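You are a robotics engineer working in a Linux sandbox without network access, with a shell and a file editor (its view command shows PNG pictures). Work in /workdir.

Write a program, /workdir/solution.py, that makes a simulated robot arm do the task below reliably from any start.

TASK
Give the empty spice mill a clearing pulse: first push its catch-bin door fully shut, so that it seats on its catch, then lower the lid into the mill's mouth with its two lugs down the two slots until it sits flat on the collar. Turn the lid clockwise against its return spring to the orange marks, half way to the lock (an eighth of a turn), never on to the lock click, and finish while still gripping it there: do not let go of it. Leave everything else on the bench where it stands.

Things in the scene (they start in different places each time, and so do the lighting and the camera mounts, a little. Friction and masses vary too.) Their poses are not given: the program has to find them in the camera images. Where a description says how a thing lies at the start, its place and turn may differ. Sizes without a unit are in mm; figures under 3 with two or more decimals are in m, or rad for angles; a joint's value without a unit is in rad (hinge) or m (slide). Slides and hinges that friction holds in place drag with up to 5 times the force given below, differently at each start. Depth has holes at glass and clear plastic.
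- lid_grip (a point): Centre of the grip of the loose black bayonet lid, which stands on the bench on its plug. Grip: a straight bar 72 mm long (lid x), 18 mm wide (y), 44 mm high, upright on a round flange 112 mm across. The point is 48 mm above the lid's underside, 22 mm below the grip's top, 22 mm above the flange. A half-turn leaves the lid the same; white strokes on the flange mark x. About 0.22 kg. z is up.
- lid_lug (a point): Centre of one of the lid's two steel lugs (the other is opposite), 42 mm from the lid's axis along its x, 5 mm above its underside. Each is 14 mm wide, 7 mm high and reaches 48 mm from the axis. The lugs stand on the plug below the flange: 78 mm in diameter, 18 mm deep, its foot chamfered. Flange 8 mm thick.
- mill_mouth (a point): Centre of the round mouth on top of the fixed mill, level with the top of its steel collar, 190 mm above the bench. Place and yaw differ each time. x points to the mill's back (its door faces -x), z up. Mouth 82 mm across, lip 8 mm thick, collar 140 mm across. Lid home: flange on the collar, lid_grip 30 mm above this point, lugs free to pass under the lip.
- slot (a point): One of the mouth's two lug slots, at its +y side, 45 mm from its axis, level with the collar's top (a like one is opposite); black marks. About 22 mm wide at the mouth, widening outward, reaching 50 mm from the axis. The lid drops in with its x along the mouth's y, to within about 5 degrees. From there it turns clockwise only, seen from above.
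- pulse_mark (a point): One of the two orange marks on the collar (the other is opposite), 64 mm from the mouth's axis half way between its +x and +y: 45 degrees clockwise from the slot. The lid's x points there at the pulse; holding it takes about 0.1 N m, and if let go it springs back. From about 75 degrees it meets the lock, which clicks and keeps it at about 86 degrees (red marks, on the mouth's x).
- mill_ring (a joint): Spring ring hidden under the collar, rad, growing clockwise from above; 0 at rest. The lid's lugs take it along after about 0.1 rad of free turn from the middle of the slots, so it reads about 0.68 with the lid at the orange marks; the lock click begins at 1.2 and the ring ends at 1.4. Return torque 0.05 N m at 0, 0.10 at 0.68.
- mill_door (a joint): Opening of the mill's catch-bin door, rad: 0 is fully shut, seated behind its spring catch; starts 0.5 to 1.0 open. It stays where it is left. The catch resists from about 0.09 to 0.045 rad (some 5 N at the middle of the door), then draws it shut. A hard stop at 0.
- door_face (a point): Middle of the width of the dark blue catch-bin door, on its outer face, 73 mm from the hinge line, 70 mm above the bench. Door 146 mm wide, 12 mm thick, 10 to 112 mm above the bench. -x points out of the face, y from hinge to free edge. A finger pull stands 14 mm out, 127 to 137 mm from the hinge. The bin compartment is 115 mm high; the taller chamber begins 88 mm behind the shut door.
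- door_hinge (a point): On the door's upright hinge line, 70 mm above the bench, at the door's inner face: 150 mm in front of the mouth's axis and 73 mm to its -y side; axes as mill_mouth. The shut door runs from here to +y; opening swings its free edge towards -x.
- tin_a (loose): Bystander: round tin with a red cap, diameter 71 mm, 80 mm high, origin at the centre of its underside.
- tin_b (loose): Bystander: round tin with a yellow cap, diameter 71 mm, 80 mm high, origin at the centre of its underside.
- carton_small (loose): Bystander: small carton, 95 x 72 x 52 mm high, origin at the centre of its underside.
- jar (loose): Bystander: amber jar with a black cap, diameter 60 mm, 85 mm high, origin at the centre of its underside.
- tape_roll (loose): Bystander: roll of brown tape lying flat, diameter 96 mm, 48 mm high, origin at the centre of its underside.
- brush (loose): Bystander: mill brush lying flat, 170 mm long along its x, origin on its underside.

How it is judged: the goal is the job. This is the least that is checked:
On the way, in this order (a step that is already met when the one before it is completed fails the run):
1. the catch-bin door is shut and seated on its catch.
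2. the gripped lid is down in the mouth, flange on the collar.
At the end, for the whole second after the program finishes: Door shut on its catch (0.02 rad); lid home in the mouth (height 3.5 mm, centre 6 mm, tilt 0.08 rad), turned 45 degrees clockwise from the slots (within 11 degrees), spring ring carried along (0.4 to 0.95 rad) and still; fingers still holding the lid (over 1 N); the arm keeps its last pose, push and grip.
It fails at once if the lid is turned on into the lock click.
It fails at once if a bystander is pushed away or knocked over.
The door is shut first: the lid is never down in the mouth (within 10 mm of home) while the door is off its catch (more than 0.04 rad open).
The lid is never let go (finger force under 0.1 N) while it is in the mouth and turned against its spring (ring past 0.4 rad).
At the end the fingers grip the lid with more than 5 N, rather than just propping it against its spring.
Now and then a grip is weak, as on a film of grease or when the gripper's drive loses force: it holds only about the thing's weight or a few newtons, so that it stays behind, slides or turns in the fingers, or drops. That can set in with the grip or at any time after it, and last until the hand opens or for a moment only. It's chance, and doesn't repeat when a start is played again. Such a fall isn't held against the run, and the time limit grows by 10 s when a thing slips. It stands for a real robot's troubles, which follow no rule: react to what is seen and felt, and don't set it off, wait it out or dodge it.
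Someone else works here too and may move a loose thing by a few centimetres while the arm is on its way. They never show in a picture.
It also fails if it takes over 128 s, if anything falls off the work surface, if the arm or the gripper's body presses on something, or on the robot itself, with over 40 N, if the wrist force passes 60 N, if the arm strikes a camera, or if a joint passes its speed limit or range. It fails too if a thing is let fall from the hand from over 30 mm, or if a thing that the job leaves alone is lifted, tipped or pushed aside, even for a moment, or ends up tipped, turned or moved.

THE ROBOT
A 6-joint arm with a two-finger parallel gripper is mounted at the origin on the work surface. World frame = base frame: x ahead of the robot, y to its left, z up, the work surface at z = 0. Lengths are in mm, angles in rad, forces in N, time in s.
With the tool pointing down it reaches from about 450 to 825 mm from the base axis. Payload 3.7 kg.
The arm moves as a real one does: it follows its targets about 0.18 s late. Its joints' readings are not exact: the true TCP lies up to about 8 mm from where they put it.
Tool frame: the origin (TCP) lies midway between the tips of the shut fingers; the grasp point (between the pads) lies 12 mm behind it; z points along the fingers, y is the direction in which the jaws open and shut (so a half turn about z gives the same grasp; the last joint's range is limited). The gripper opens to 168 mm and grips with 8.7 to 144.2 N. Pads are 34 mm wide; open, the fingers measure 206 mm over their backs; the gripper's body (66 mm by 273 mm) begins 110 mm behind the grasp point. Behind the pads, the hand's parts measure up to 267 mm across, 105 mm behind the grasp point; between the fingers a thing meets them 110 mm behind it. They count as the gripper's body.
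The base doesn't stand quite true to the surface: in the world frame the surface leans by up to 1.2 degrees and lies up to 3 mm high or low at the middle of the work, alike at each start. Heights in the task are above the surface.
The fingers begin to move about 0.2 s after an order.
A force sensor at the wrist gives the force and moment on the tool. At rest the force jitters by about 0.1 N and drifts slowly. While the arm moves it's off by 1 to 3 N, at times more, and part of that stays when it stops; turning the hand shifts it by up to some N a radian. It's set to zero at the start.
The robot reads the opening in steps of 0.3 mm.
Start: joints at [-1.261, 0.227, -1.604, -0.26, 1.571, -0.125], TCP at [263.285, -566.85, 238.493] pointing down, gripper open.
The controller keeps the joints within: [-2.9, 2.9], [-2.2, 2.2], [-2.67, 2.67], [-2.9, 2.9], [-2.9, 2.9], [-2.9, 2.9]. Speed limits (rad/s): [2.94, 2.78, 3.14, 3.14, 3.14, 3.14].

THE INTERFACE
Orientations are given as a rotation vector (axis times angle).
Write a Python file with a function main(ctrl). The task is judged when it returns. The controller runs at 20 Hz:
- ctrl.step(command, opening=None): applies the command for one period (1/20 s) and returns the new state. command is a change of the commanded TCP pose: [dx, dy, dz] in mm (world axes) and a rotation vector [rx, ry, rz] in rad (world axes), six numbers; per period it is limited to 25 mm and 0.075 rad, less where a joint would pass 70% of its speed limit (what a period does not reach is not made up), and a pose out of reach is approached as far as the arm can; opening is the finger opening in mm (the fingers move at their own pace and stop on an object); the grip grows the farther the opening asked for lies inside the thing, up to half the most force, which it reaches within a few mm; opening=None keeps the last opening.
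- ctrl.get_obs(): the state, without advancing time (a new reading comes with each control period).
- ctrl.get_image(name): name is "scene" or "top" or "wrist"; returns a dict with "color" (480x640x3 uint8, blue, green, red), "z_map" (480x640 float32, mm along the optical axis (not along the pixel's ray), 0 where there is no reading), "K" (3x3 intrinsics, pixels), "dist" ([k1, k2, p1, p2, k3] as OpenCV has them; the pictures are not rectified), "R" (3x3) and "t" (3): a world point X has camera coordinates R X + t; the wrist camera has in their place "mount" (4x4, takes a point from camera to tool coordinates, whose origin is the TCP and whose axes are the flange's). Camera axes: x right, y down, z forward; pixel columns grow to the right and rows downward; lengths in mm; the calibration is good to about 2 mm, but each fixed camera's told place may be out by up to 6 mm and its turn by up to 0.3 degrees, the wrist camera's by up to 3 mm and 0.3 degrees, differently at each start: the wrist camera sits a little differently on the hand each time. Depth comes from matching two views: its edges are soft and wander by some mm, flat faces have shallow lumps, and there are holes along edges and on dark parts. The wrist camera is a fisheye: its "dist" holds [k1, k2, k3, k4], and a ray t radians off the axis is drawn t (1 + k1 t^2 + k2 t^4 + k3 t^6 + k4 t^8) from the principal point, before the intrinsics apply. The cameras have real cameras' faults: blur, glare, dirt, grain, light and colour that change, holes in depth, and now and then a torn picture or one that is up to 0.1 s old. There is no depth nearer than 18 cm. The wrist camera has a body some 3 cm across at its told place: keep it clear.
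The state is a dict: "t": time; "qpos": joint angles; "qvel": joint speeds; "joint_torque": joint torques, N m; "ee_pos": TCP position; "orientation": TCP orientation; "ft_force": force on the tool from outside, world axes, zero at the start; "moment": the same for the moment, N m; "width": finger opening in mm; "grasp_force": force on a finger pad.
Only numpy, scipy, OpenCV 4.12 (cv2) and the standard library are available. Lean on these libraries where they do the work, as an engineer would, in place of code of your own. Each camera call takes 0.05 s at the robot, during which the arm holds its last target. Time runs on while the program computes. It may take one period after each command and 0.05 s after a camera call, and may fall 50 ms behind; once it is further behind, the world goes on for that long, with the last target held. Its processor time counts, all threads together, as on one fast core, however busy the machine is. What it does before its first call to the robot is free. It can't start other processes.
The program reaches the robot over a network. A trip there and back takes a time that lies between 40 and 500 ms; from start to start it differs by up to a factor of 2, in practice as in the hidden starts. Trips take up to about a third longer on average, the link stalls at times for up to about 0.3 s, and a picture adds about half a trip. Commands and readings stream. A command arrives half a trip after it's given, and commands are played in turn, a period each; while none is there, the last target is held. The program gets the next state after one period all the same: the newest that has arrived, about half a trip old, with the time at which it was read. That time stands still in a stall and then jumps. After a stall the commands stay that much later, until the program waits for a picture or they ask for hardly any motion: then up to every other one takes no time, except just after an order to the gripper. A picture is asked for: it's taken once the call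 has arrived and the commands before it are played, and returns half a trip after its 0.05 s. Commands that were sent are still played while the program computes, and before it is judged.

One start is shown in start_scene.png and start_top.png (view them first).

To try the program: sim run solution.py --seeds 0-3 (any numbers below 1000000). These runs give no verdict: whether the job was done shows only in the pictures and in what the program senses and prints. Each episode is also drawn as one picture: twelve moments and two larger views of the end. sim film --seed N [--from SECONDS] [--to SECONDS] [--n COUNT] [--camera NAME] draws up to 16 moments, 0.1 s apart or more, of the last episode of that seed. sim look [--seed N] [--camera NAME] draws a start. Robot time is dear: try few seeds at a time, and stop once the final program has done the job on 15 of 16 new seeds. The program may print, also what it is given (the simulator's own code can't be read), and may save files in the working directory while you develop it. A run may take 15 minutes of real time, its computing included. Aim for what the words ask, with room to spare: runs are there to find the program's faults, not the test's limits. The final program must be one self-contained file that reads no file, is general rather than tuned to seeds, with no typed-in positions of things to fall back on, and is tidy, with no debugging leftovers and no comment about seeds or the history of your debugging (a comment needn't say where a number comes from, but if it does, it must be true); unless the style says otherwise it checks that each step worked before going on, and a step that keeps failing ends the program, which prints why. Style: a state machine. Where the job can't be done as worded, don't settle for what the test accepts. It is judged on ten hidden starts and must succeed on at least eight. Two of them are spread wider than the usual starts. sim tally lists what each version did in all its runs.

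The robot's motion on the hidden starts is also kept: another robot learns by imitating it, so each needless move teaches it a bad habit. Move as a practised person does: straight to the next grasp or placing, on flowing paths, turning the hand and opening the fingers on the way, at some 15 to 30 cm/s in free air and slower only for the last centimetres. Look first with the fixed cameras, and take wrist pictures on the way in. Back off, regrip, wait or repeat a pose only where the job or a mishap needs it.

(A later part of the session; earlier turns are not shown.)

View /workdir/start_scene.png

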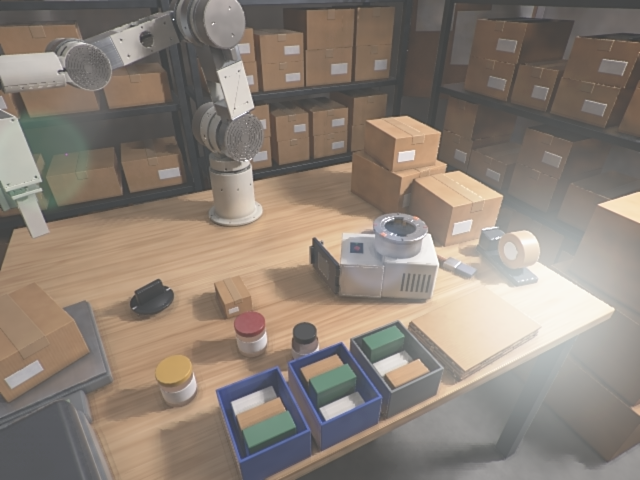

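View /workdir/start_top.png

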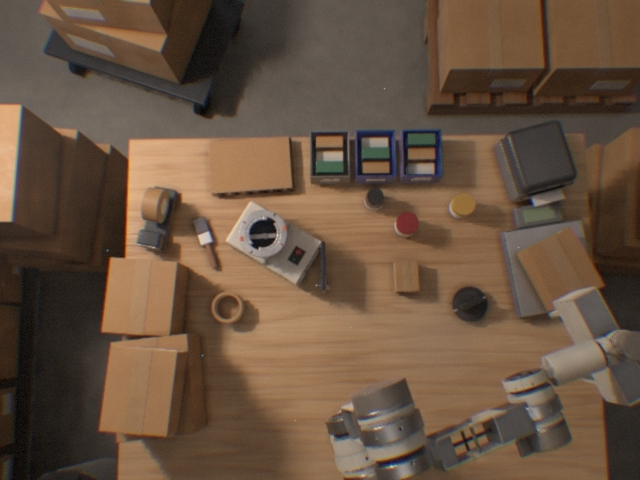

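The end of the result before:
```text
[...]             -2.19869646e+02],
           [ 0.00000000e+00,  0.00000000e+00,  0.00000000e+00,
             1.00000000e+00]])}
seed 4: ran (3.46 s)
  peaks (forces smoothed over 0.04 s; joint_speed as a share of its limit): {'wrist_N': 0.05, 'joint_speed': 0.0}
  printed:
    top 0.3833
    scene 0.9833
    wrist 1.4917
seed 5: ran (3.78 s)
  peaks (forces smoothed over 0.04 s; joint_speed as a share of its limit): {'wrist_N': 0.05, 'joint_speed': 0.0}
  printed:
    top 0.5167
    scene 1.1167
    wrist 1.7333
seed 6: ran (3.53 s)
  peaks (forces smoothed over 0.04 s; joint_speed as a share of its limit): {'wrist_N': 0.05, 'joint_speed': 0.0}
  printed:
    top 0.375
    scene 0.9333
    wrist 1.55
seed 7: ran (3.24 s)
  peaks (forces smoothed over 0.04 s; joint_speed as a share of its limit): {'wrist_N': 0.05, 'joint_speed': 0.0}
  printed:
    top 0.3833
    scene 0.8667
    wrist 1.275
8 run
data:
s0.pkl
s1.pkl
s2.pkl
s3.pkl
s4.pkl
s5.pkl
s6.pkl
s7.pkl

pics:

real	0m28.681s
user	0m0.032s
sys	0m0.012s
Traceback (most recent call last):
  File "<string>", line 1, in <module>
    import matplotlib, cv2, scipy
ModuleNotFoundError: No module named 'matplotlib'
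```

```bash
cd /workdir; cat > v.py <<'E'
import pickle,numpy as np,cv2
D=[pickle.load(open(f'data/s{i}.pkl','rb')) for i in range(8)]
def mont(L,c): return np.vstack([np.hstack(L[i:i+c]) for i in range(0,len(L),c)])
cv2.imwrite('m_top.png',mont([d['top']['color'] for d in D]+[D[0]['wrist']['color']],3))
cv2.imwrite('m_scene.png',mont([d['scene']['color'] for d in D]+[D[1]['wrist']['color']],3))
for d in D:
  for n in('top','scene'): print(n,(-d[n]['R'].T@d[n]['t']).round(),end=' ')
  print(d['wrist']['mount'][:3,3].round(1))
E
python3 v.py
```

View /workdir/m_top.png

View /workdir/m_scene.png

```text
top [ 285.   55. 1920.] scene [1262. -301.  721.] [  83.9  -17.  -219.9]
top [ 272.   72. 1919.] scene [1263. -285.  719.] [  83.9  -17.  -219.9]
top [ 261.   55. 1913.] scene [1246. -312.  695.] [  83.9  -17.  -219.9]
top [ 279.   45. 1892.] scene [1243. -291.  734.] [  83.9  -17.  -219.9]
top [ 262.   42. 1917.] scene [1259. -275.  720.] [  83.9  -17.  -219.9]
top [ 258.   46. 1897.] scene [1238. -308.  694.] [  83.9  -17.  -219.9]
top [ 298.   41. 1907.] scene [1245. -297.  726.] [  83.9  -17.  -219.9]
top [ 271.   67. 1905.] scene [1250. -303.  719.] [  83.9  -17.  -219.9]
```

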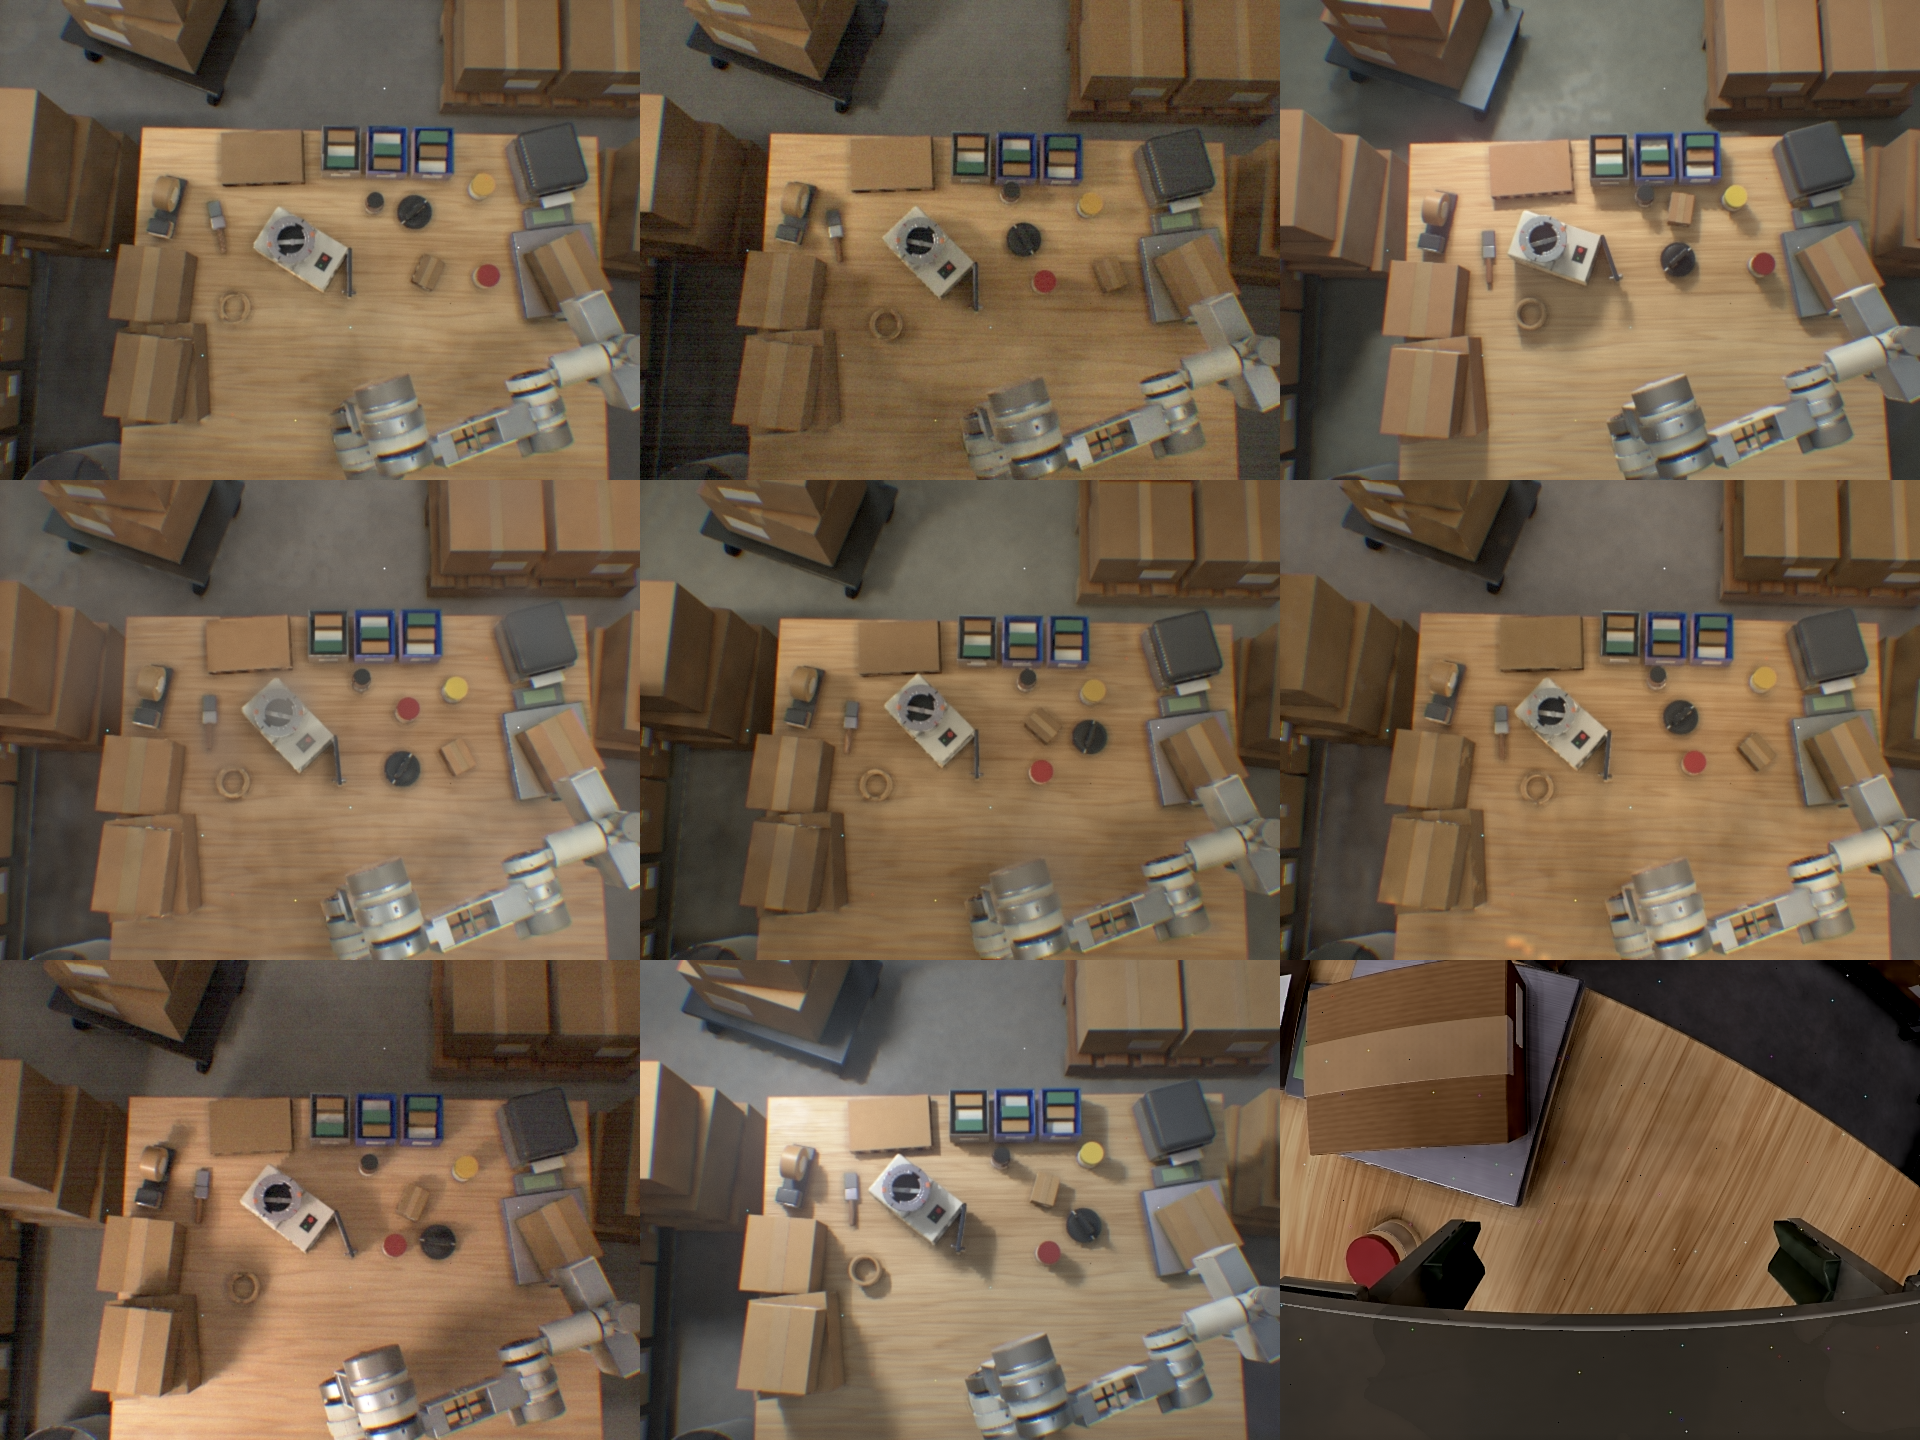

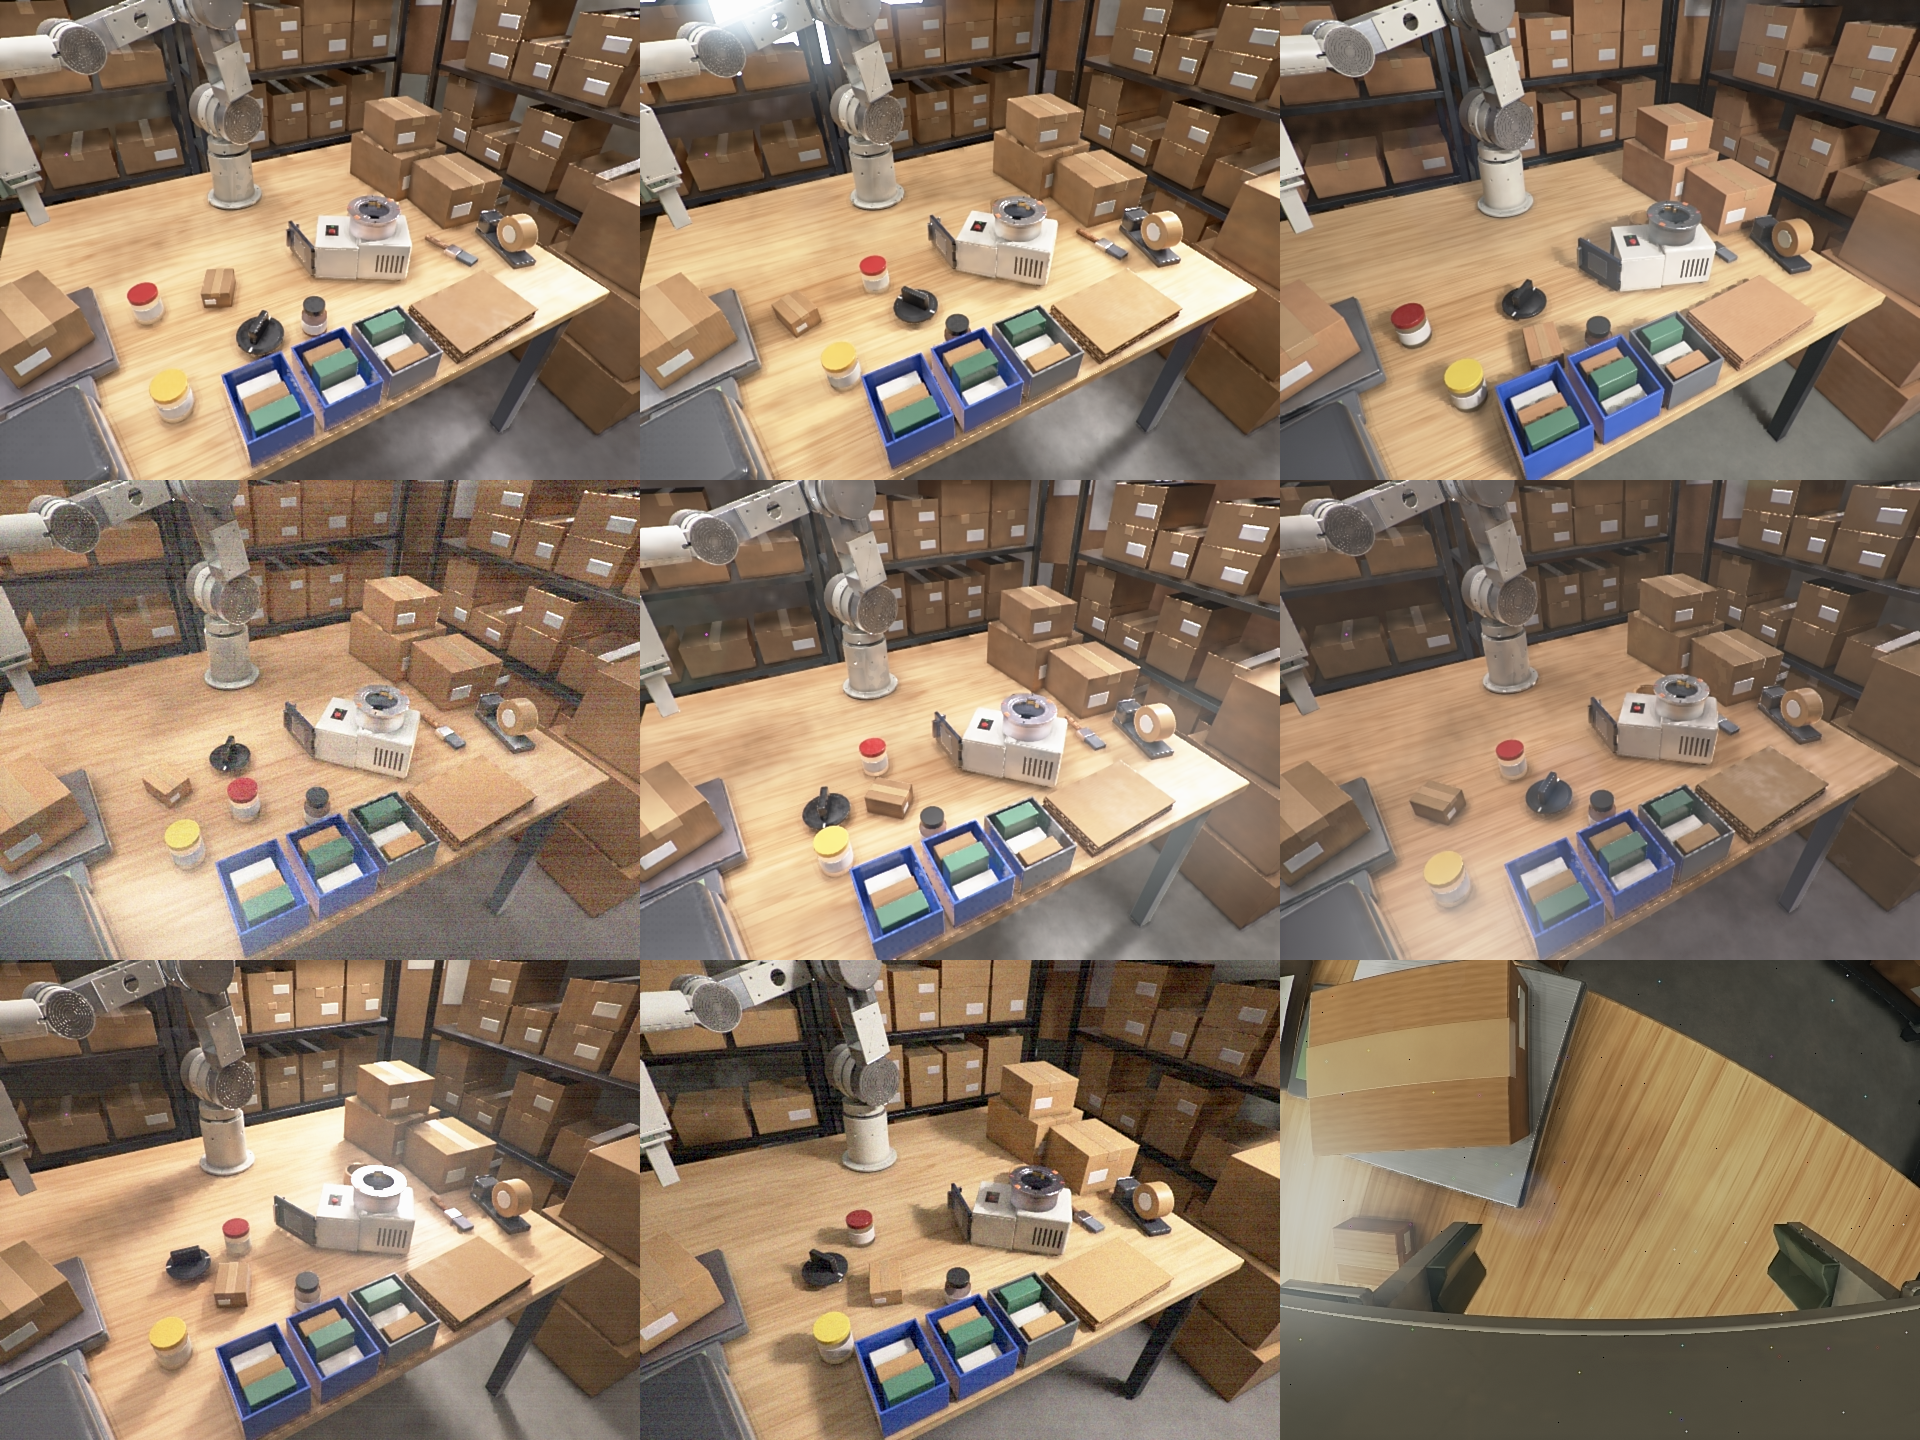

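```bash
cd /workdir; cat > v2.py <<'E'
import pickle,numpy as np,cv2
D=[pickle.load(open(f'data/s{i}.pkl','rb')) for i in range(8)]
def mont(L,c): return np.vstack([np.hstack(L[i:i+c]) for i in range(0,len(L),c)])
def cloud(im):
    u,v=np.meshgrid(np.arange(640.),np.arange(480.))
    p=cv2.undistortPoints(np.stack([u,v],-1).reshape(-1,1,2),im['K'],im['dist']).reshape(480,640,2)
    z=im['z_map'][...,None]
    return (np.concatenate([p*z,z],-1)-im['t'])@im['R']
L=[]
for d in D[:4]:
  for n,(x0,y0) in(('top',(210,160)),('scene',(150,170))):
    P=cloud(d[n]); h=cv2.applyColorMap(np.clip((P[...,2]+30)*1.1,0,255).astype(np.uint8),cv2.COLORMAP_TURBO); h[d[n]['z_map']==0]=0
    L.append(cv2.resize(h[y0:y0+170,x0:x0+300],None,fx=3,fy=3,interpolation=0))
    m=(P[...,0]>300)&(P[...,0]<800)&(abs(P[...,1])<450)&(abs(P[...,2])<25)&(d[n]['z_map']>0)
    Q=P[m];A=np.c_[Q[:,0]-550,Q[:,1],np.ones(len(Q))];c=np.linalg.lstsq(A,Q[:,2])[0];print(n,c,np.std(A@c-Q[:,2]))
cv2.imwrite('a.png',mont(L,2))
E
python3 v2.py
```

View /workdir/a.png

```text
top [ 0.00572767  0.01093526 -0.44553732] 8.330650954852858
scene [ 0.01159441  0.00967788 -1.73334855] 7.019412086341591
top [ 0.00242181  0.01020122 -1.7906007 ] 8.412296057319159
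scene [ 0.00573363  0.01942859 -2.6275737 ] 6.859570594174033
top [ 0.00736259  0.01511987 -3.32562264] 8.758288830228578
scene [ 0.00706315  0.0166316  -0.67794452] 5.927638036086247
top [-5.09014493e-04  1.31695757e-02  6.15324687e+00] 7.266715759213919
scene [-9.60930520e-04  1.51383369e-02  5.67156469e+00] 4.4899415204867745
```

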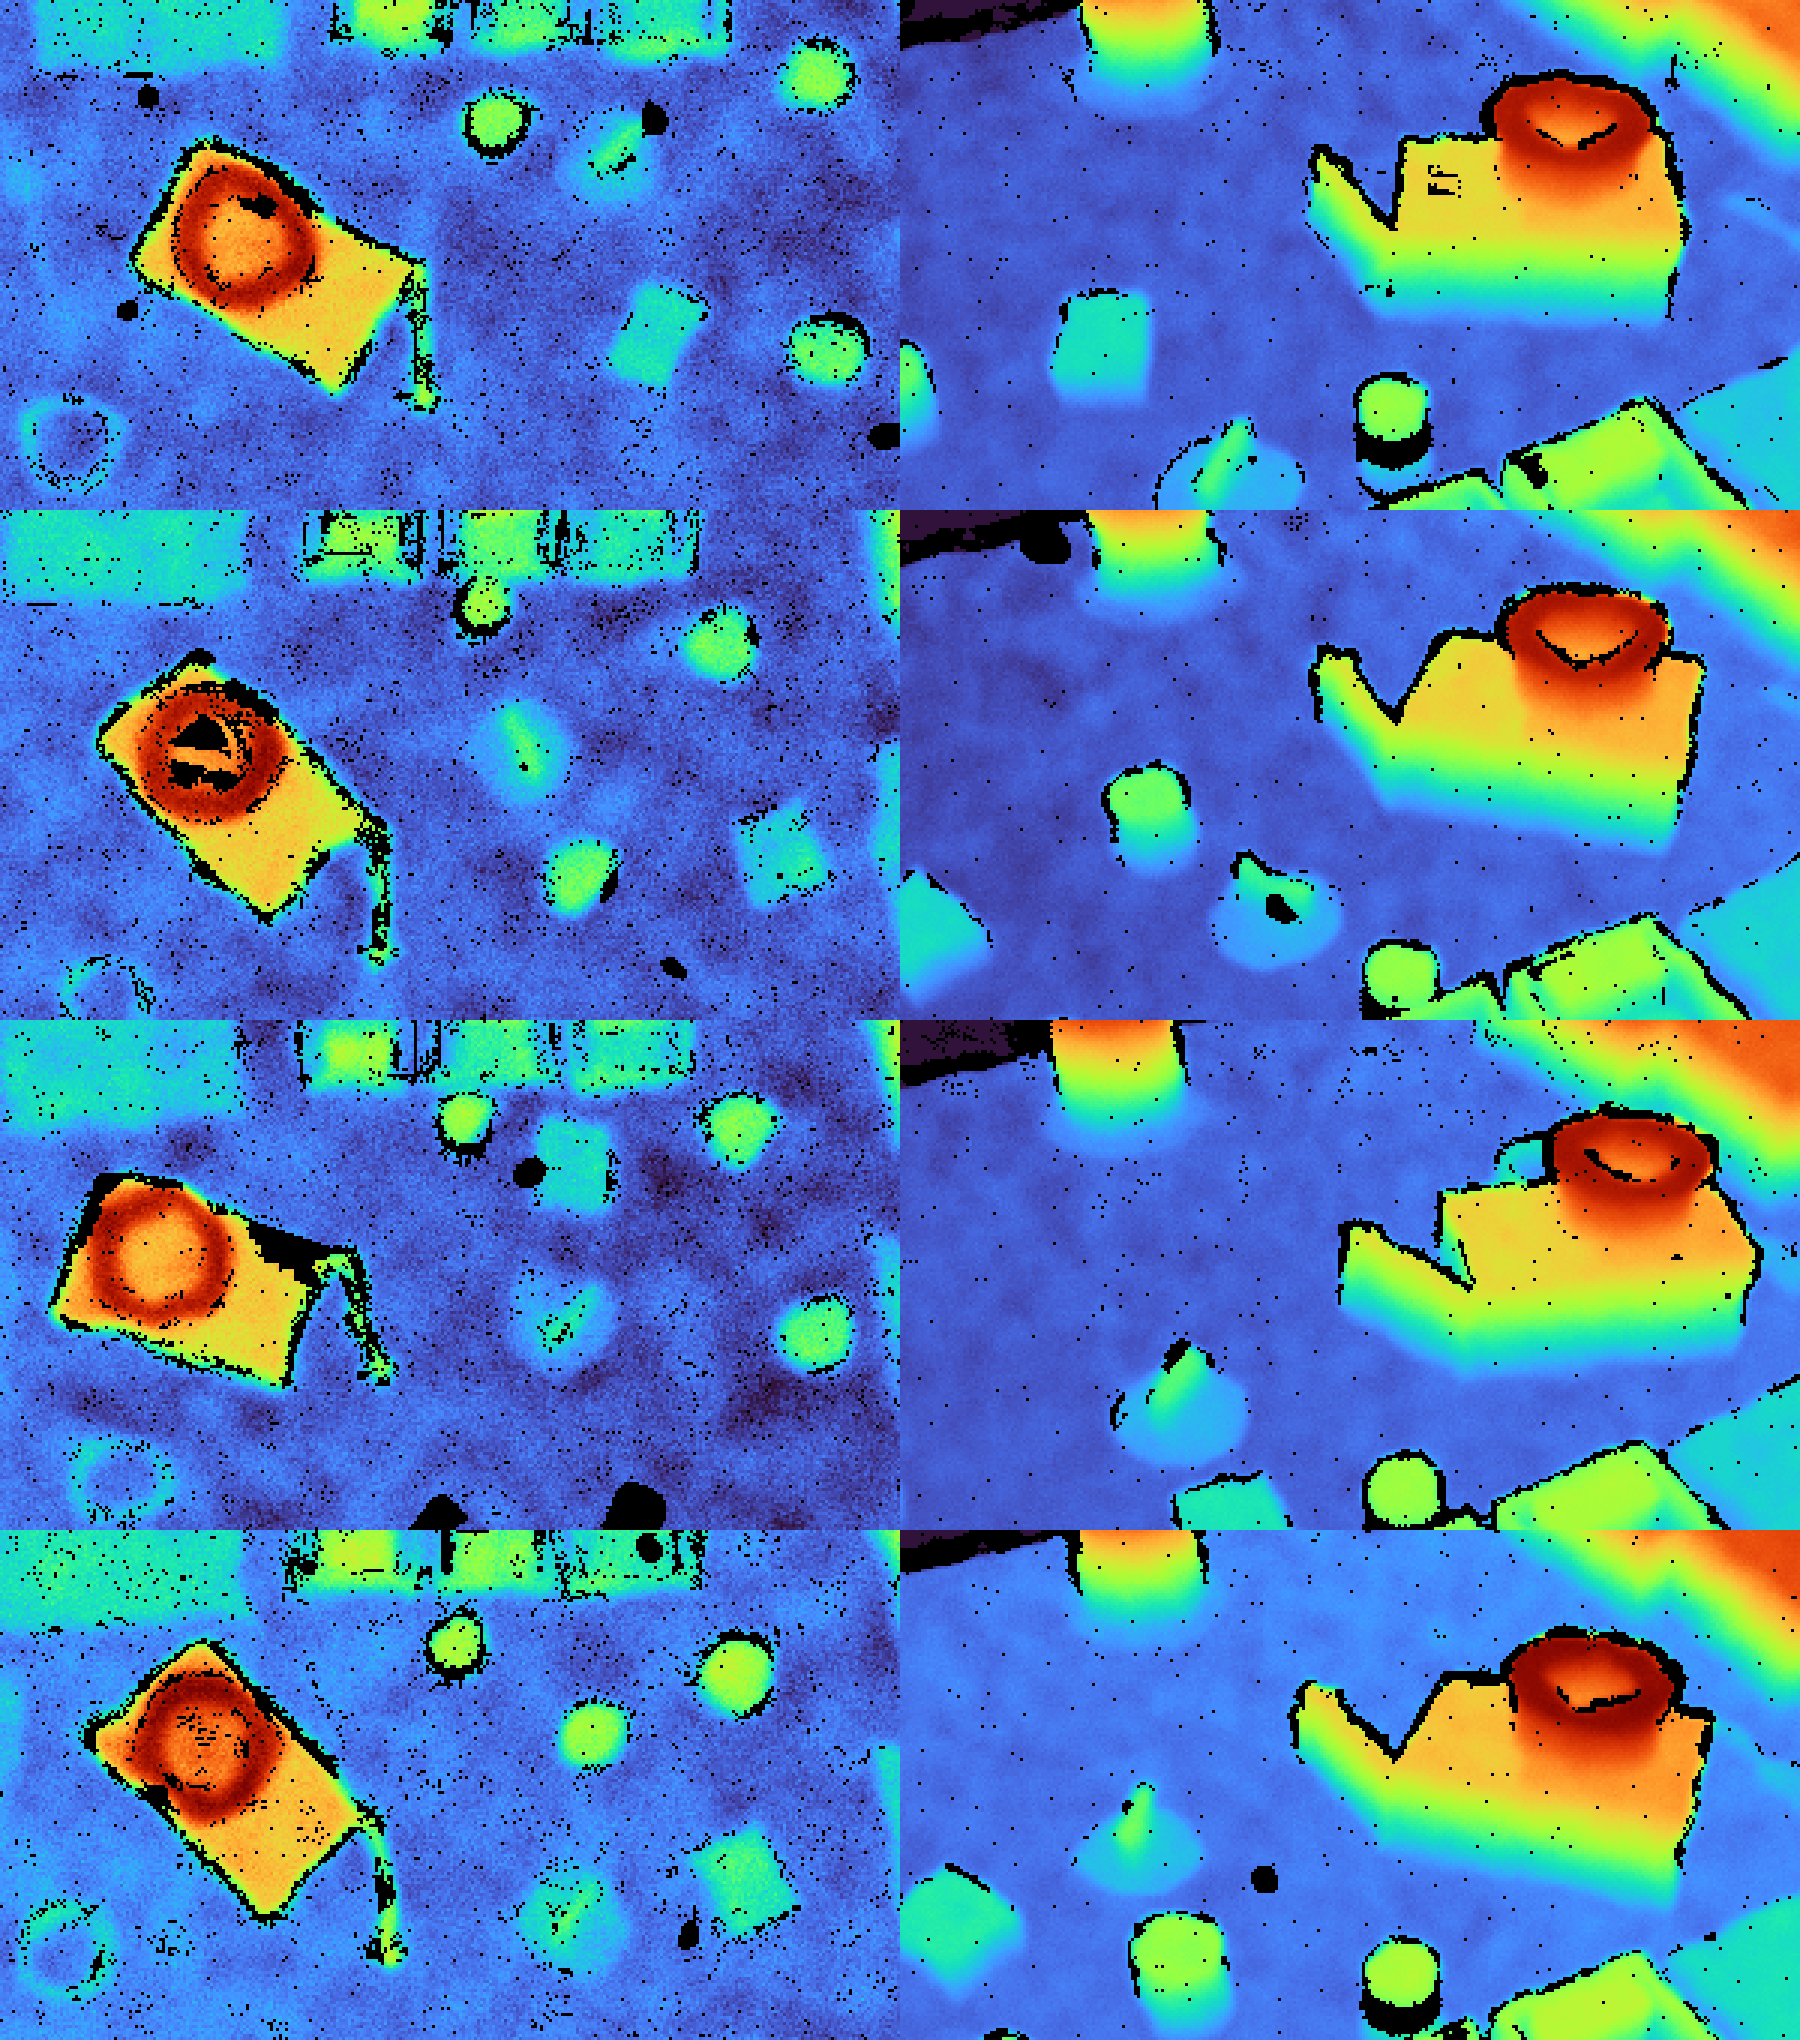

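```bash
cd /workdir; cat > c.py <<'E'
import pickle,numpy as np,cv2,time
from scipy import ndimage
def mont(L,c):
    L=list(L)+[np.zeros_like(L[0])]*(-len(L)%c)
    return np.vstack([np.hstack(L[i:i+c]) for i in range(0,len(L),c)])
def cloud(im,s=2):
    u,v=np.meshgrid(np.arange(0,640.,s),np.arange(0,480.,s))
    p=cv2.undistortPoints(np.stack([u,v],-1).reshape(-1,1,2),im['K'],im['dist']).reshape(-1,2)
    z=im['z_map'][::s,::s].reshape(-1,1)
    return ((np.c_[p*z,z]-im['t'])@im['R'])[z[:,0]>0]
def plane(P):
    Q=P[(P[:,0]>150)&(P[:,0]<850)&(abs(P[:,1])<600)&(abs(P[:,2])<40)]
    A=np.c_[Q[:,0]-550,Q[:,1],np.ones(len(Q))];m=np.ones(len(Q),bool)
    for t in(20,12,10,10):
        c=np.linalg.lstsq(A[m],Q[m,2])[0];m=abs(A@c-Q[:,2])<t
    return c
if __name__=='__main__':
  D=[pickle.load(open(f'data/s{i}.pkl','rb')) for i in range(8)]
  L=[]
  for d in D:
    im=d['top'];P=cloud(im);c=plane(P);print(c.round(4),plane(cloud(d['scene'])).round(4))
    h=P[:,2]-(P[:,0]-550)*c[0]-P[:,1]*c[1]-c[2]
    m=(h>170)&(h<210)&(np.hypot(P[:,0]-630,P[:,1]-230)<170)
    ctr=P[m,:2].mean(0)
    m=(h>100)&(h<140)&(np.hypot(*(P[:,:2]-ctr).T)<170)
    v=ctr-P[m,:2].mean(0);yaw=np.arctan2(v[1],v[0]);print(ctr.round(),np.degrees(yaw).round())
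    gx,gy=np.meshgrid(np.arange(-320,120,.7),np.arange(140,-140,-.7))
    W=np.stack([ctr[0]+np.cos(yaw)*gx-np.sin(yaw)*gy,ctr[1]+np.sin(yaw)*gx+np.cos(yaw)*gy,gx*0+120],-1)
    uv=cv2.projectPoints(W.reshape(-1,3),cv2.Rodrigues(im['R'])[0],im['t'],im['K'],im['dist'])[0].reshape(*gx.shape,2).astype('f4')
    L.append(cv2.remap(im['color'],uv,None,cv2.INTER_CUBIC))
  cv2.imwrite('a.png',mont(L,3))
E
python3 c.py
```

View /workdir/a.png

```text
[ 0.0053  0.0091 -1.2802] [ 0.0046  0.0101 -3.415 ]
[554. 222.] 55.0
[ 0.0065  0.0115 -2.6197] [ 3.3000e-03  1.8300e-02 -4.4046e+00]
[569. 234.] 40.0
[ 0.0053  0.0142 -3.7458] [ 0.0039  0.015  -2.2319]
[581. 299.] 53.0
[1.0000e-03 1.1300e-02 5.8163e+00] [-2.2000e-03  1.5500e-02  5.1635e+00]
[603. 231.] 39.0
[ 4.4000e-03  1.0200e-02 -9.7235e+00] [-0.      0.0135  4.1239]
[609. 247.] 44.0
[ 9.5000e-03  8.5000e-03 -9.8263e+00] [ 2.0000e-04  1.2600e-02 -1.2022e+00]
[596. 282.] 44.0
[0.0046 0.0064 3.4592] [ 0.0039  0.0127 -0.4675]
[576. 234.] 58.0
[ 5.4000e-03  1.3100e-02 -8.2844e+00] [-6.0000e-04  1.0500e-02 -1.9803e+00]
[601. 275.] 56.0
```

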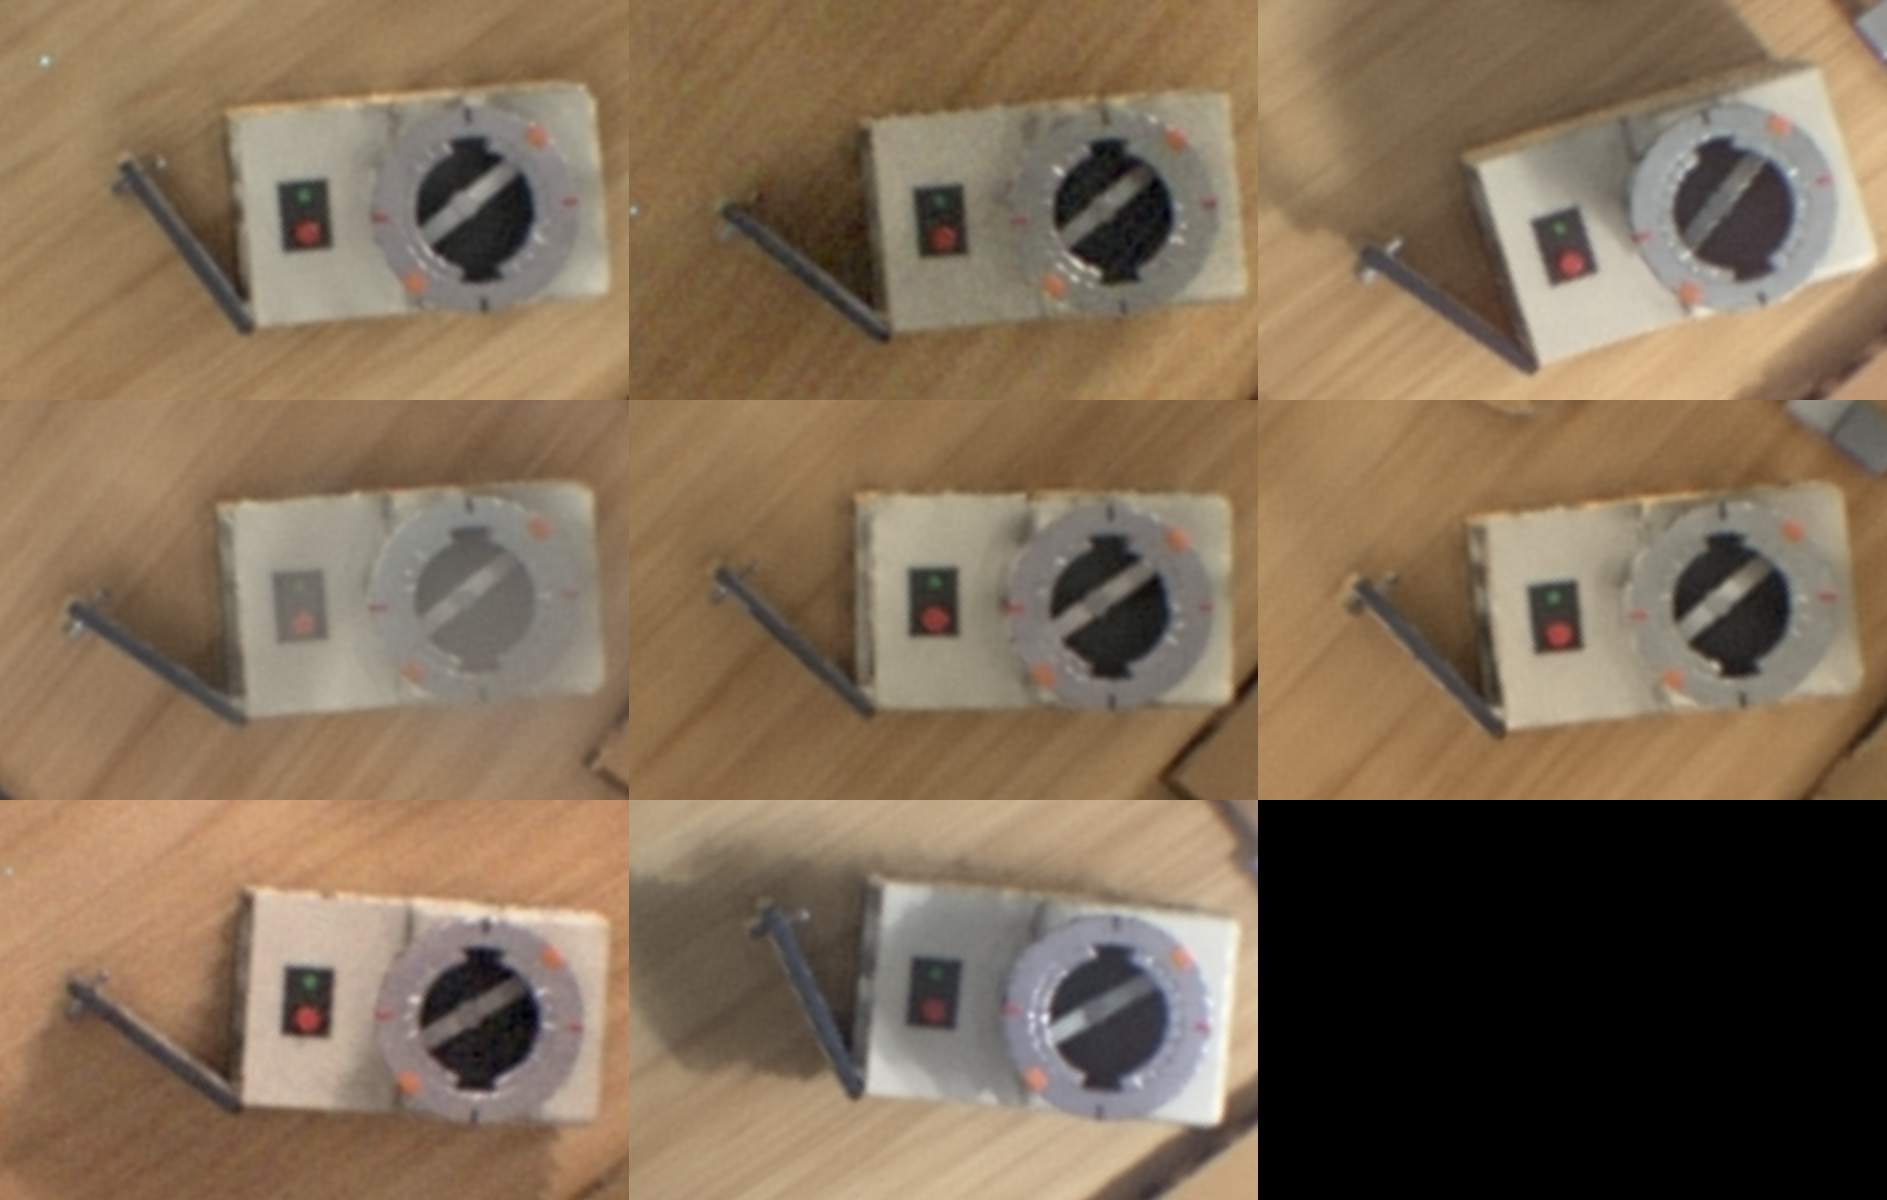

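```bash
cd /workdir; cat > base.py <<'E'
import cv2
import numpy as np
from scipy import ndimage
from scipy.optimize import least_squares
from scipy.spatial.transform import Rotation

cv2.setNumThreads(1)
DT = 0.05

def rot_z(a):
    c, s = np.cos(a), np.sin(a)
    return np.array([[c, -s, 0], [s, c, 0], [0, 0, 1.0]])

def wrap(a, period=2 * np.pi):
    return (a + period / 2) % period - period / 2

def transform(R, t):
    T = np.eye(4)
    T[:3, :3], T[:3, 3] = R, t
    return T

def apply(T, points):
    return np.asarray(points, float) @ T[:3, :3].T + T[:3, 3]

def upright(x, y, z, yaw):
    return transform(rot_z(yaw), (x, y, z))

class View:
    """A picture, with the pose of its camera in some frame."""

    def __init__(self, image, pose):
        self.color, self.depth = image["color"], image["z_map"]
        self.K, self.dist = np.asarray(image["K"], float), np.asarray(image["dist"], float)
        self.fisheye = "mount" in image
        self.pose = pose

    def project(self, points):
        p = apply(np.linalg.inv(self.pose), points)
        shape = p.shape[:-1]
        p = p.reshape(-1, 3)
        ray = p[:, :2] / np.maximum(p[:, 2:], 1.0)
        if self.fisheye:
            uv = cv2.fisheye.distortPoints(ray[None], self.K, self.dist)
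        else:
            r2 = (ray ** 2).sum(1, keepdims=True)
            k1, k2, p1, p2, k3 = self.dist
            tangential = np.array([p2, p1])
            ray = ray * (1 + r2 * (k1 + r2 * (k2 + r2 * k3)) + 2 * ray @ tangential[:, None]) + r2 * tangential
            uv = ray * np.diag(self.K)[:2] + self.K[:2, 2]
        return uv.reshape(*shape, 2)

    def sample(self, points, picture=None):
        uv = self.project(points).astype(np.float32)
        return cv2.remap(self.color if picture is None else picture, uv, None, cv2.INTER_LINEAR, borderMode=cv2.BORDER_REPLICATE)

    def cloud(self, stride=2):
        v, u = np.nonzero(self.depth[::stride, ::stride])
        z = self.depth[v * stride, u * stride][:, None]
        uv = np.stack([u, v], 1)[:, None] * float(stride)
        undistort = cv2.fisheye.undistortPoints if self.fisheye else cv2.undistortPoints
        ray = undistort(uv, self.K, self.dist)[:, 0]
        return apply(self.pose, np.hstack([ray * z, z]))

def fixed_view(image):
    return View(image, np.linalg.inv(transform(image["R"], image["t"])))

def fit_bench(points):
    r = np.hypot(points[:, 0], points[:, 1])
    p = points[(points[:, 0] > 150) & (r < 900) & (abs(points[:, 2]) < 40)]
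    A = np.c_[p[:, :2], np.ones(len(p))]
    near = np.ones(len(p), bool)
    for band in (20, 14, 10, 10):
        plane = np.linalg.lstsq(A[near], p[near, 2], rcond=None)[0]
        near = abs(A @ plane - p[:, 2]) < band
    return plane

def plane_frame(plane):
    return transform(Rotation.from_rotvec([plane[1], -plane[0], 0]).as_matrix(), (0, 0, plane[2]))

CELL = 4.0
GX, GY = np.meshgrid(np.arange(200, 1000, CELL), np.arange(-750, 750, CELL), indexing="ij")

def height_map(points):
    i = np.round((points[:, :2] - (GX[0, 0], GY[0, 0])) / CELL).astype(int)
    ok = (i >= 0).all(1) & (i < GX.shape).all(1)
    h = np.full(GX.shape, -np.inf, np.float32)
    np.maximum.at(h, tuple(i[ok].T), points[ok, 2].astype(np.float32))
    seen = np.isfinite(h)
    return np.where(seen, h, 0), seen

def radial(radius):
    n = int(radius / CELL) + 1
    return CELL * np.hypot(*np.mgrid[-n:n + 1, -n:n + 1])

def mean_over(values, lo, hi):
    r = radial(hi)
    k = ((r >= lo) & (r <= hi)).astype(np.float32)
    return cv2.filter2D(values.astype(np.float32), -1, k / k.sum(), borderType=cv2.BORDER_CONSTANT)

def find_mill(points):
    h, seen = height_map(points)
    collar = seen & (abs(h - 188) < 22)
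    high = seen & (h > 166)
    score = mean_over(collar, 45, 66) / (mean_over(seen, 45, 66) + .1) - (mean_over(high, 0, 30) + 2 * mean_over(high, 85, 110)) 
    k = np.unravel_index(score.argmax(), score.shape)
    centre = np.array([GX[k], GY[k]])
    p = points[np.hypot(*(points[:, :2] - centre).T) < 190]
    weight = np.where(abs(p[:, 2] - 122) < 25, 1.0, np.where(p[:, 2] < 20, -1.0, 0))
    yaws = np.radians(np.arange(0, 360, 2))
    d = p[:, :2] - centre
    x = d @ np.array([np.cos(yaws), np.sin(yaws)]); y = d @ np.array([-np.sin(yaws), np.cos(yaws)])
    s = weight @ ((x > -150) & (x < 85) & (abs(y) < 75))
    return np.array([*centre, 0, wrap(yaws[s.argmax()])]), score[k]

def door_angle(points, mill):
    p = apply(np.linalg.inv(upright(*mill)), points) - (-150, -73, 0)
    r = np.hypot(p[:, 0], p[:, 1])
    p = p[(r > 50) & (r < 140) & (p[:, 0] < -15) & (p[:, 2] > 60) & (p[:, 2] < 130)]
    a = np.arange(0, 1.5, .02)
    off = p[:, :2] @ np.array([-np.cos(a), -np.sin(a)]) - 6
    along = p[:, :2] @ np.array([-np.sin(a), np.cos(a)])
    s = (np.exp(-(off / 8) ** 2) * (along > 0)).sum(0)
    return a[s.argmax()]

def find_lid(top, points):
    h, seen = height_map(points)
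    grey = top.sample(np.dstack([GX, GY, 0 * GX + 26])).max(2).astype(np.float32)
    inner, outer = mean_over(grey, 0, 52), mean_over(grey, 60, 72)
    flange = mean_over(seen & (abs(h - 28) < 16), 20, 52) / (mean_over(seen, 20, 52) + .1)
    clear = mean_over(seen & (h < 15), 68, 85) / (mean_over(seen, 68, 85) + .1)
    score = (outer - inner) / (outer + 10) * flange * clear
    k = np.unravel_index(score.argmax(), score.shape)
    centre = np.array([GX[k], GY[k]])
    p = points[(np.hypot(*(points[:, :2] - centre).T) < 50) & (points[:, 2] > 48)]
    v = np.linalg.eigh(np.cov(p[:, :2].T))[1][:, 1]
    return np.array([*centre, 0, np.arctan2(v[1], v[0])]), score[k]

DOWN = np.diag([1.0, -1.0, -1.0])

class Arm:
    def __init__(self, ctrl, bench):
        self.ctrl, self.bench = ctrl, bench
        self.obs = ctrl.get_obs()
        self.sent = self.world_pose()
        self.target = self.pose()
        self.log=[]

    def world_pose(self):
        return transform(Rotation.from_rotvec(self.obs["orientation"]).as_matrix(), self.obs["ee_pos"])

    def tool(self):
        return np.linalg.inv(self.bench) @ self.world_pose()

    def pose(self):
        T = self.tool()
        return np.array([*T[:3, 3], np.arctan2(T[1, 0], T[0, 0])])

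    def step(self, target, opening=None):
        T = self.bench @ transform(rot_z(target[3]) @ DOWN, target[:3])
        turn = Rotation.from_matrix(T[:3, :3] @ self.sent[:3, :3].T).as_rotvec()
        self.obs = self.ctrl.step(np.r_[T[:3, 3] - self.sent[:3, 3], turn], opening)
        self.sent, self.target = T, np.array(target, float)
        o=self.obs
        self.log.append(np.r_[o['t'],self.target,self.pose(),o['ft_force'],o['moment'],o['width'],o['grasp_force'],o['qpos']])

    def move(self, goal, speed=250, opening=None):
        a = self.target; d = np.array(goal) - a
        n = int(max(np.linalg.norm(d[:3]) / speed, abs(d[3]) / 1.0, .3) * 1.3 / DT)+4
        for k in range(1, n + 1):
            s = k / n
            self.step(a + d * (s * s * (3 - 2 * s)), opening)

    def wait(self, n, opening=None):
        for _ in range(n): self.step(self.target, opening)
E
cat > t1.py <<'E'
from base import *
import pickle,time
for i in range(8):
    d=pickle.load(open(f'data/s{i}.pkl','rb'));t=time.time()
    top,sc=fixed_view(d['top']),fixed_view(d['scene'])
    for v in(top,sc): v.pose=np.linalg.inv(plane_frame(fit_bench(v.cloud(4))))@v.pose
    pt,ps=top.cloud(1),sc.cloud(2)
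    m,s=find_mill(pt);l,s2=find_lid(top,pt)
    print(m.round(2),s.round(2),find_mill(sc.cloud(1)),door_angle(pt,m).round(2),door_angle(ps,m).round(2),l.round(2),s2.round(2),time.time()-t)
E
python3 t1.py
cat > ex_main.py <<'E'
import pickle
def main(ctrl):
    ims=[ctrl.get_image(n) for n in('top','scene')]
    top,sc=[fixed_view(i) for i in ims]
    pl=[fit_bench(v.cloud(4)) for v in(top,sc)]
    for v,p in zip((top,sc),pl): v.pose=np.linalg.inv(plane_frame(p))@v.pose
    bench=plane_frame(np.mean(pl,0))
    pt=top.cloud(1); mill,_=find_mill(pt); lid,_=find_lid(top,pt); a=door_angle(pt,mill)
    print(mill,lid,a)
    arm=Arm(ctrl,bench); rec=dict(top=ims[0],scene=ims[1],bench=bench,mill=mill,lid=lid,door=a,shots=[])
    def shot(name):
        arm.wait(8); im=ctrl.get_image('wrist'); arm.obs=ctrl.get_obs(); rec['shots'].append((name,im,arm.tool()))
    M=upright(*mill)
    def dp(a,off,z,r=90):
        return np.r_[apply(M,(-150-r*np.sin(a)-off*np.cos(a),-73+r*np.cos(a)-off*np.sin(a),z)),mill[3]]
    arm.move(dp(a,60,200),opening=0); shot('door')
    arm.move(dp(a,60,92))
    for b in np.linspace(a,0.1,40): arm.step(dp(b,60-10*(a-b)/a,92))
    arm.wait(10); f0=arm.obs['ft_force'].copy(); 
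    g=arm.target.copy(); u=np.r_[M[:3,0],0]
    for k in range(200):
        g=g+u*0.3; arm.step(g)
        if np.linalg.norm(arm.obs['ft_force']-f0)>14: break
    arm.wait(10)
    arm.move(g-15*u); shot('shut')
    arm.move(np.r_[arm.target[:2],200,mill[3]]); shot('shut_up')
    ly=wrap(lid[3]-0.2,np.pi)+0.2
    arm.move([lid[0],lid[1],170,ly],opening=70); shot('lid170')
    arm.move([lid[0],lid[1],100,ly]); shot('lid100')
    arm.move([lid[0],lid[1],42,ly],100); shot('lid42')
    arm.wait(25,0); shot('grip')
    arm.move([lid[0],lid[1],260,ly]); shot('lift')
    my=mill[3]-np.pi/2
    arm.move(np.r_[apply(M,(-90,0,250)),my]); shot('side')
    arm.move(np.r_[apply(M,(0,0,250)),my]); shot('over')
    rec['log']=np.array(arm.log)
    pickle.dump(rec,open('data/e%d.pkl'%mill[1],'wb'))
E
cat base.py ex_main.py > ex.py
```

```text
[560.   226.     0.     1.05] 0.85 (array([548.        , 234.        ,   0.        ,   1.08210414]), np.float32(0.7911942)) 0.6 0.58 [ 680.   -154.      0.      2.38] 0.37 1.0496559143066406
[584.   234.     0.     0.73] 0.85 (array([564.        , 238.        ,   0.        ,   0.73303829]), np.float32(0.7936245)) 0.92 0.9 [616.   -82.     0.    -2.75] 0.34 0.8128201961517334
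[584.   298.     0.     1.22] 0.83 (array([584.        , 290.        ,   0.        ,   1.25663706]), np.float32(0.7776502)) 0.66 0.88 [ 532.   -106.      0.      2.29] 0.34 0.5794551372528076
[604.  234.    0.    0.8] 0.85 (array([588.        , 234.        ,   0.        ,   0.80285146]), np.float32(0.81632024)) 0.84 0.9 [ 448.   -134.      0.      2.51] 0.32 0.5220456123352051
[616.  254.    0.    0.8] 0.84 (array([608.        , 254.        ,   0.        ,   0.80285146]), np.float32(0.79967886)) 0.86 0.88 [ 556.   -270.      0.      2.77] 0.36 0.6282496452331543
[600.   282.     0.     0.84] 0.84 (array([584.       , 294.       ,   0.       ,   0.9424778]), np.float32(0.76679564)) 0.72 0.72 [ 620.   -106.      0.      2.37] 0.35 0.49685168266296387
[588.   230.     0.     0.91] 0.85 (array([584.        , 242.        ,   0.        ,   1.01229097]), np.float32(0.7673001)) 1.06 1.08 [ 480.   -258.      0.      1.38] 0.34 0.6244747638702393
[612.   278.     0.     0.91] 0.86 (array([596.        , 282.        ,   0.        ,   1.04719755]), np.float32(0.7842409)) 0.52 0.6 [ 508.   -266.      0.      0.84] 0.29 0.7954387664794922
```

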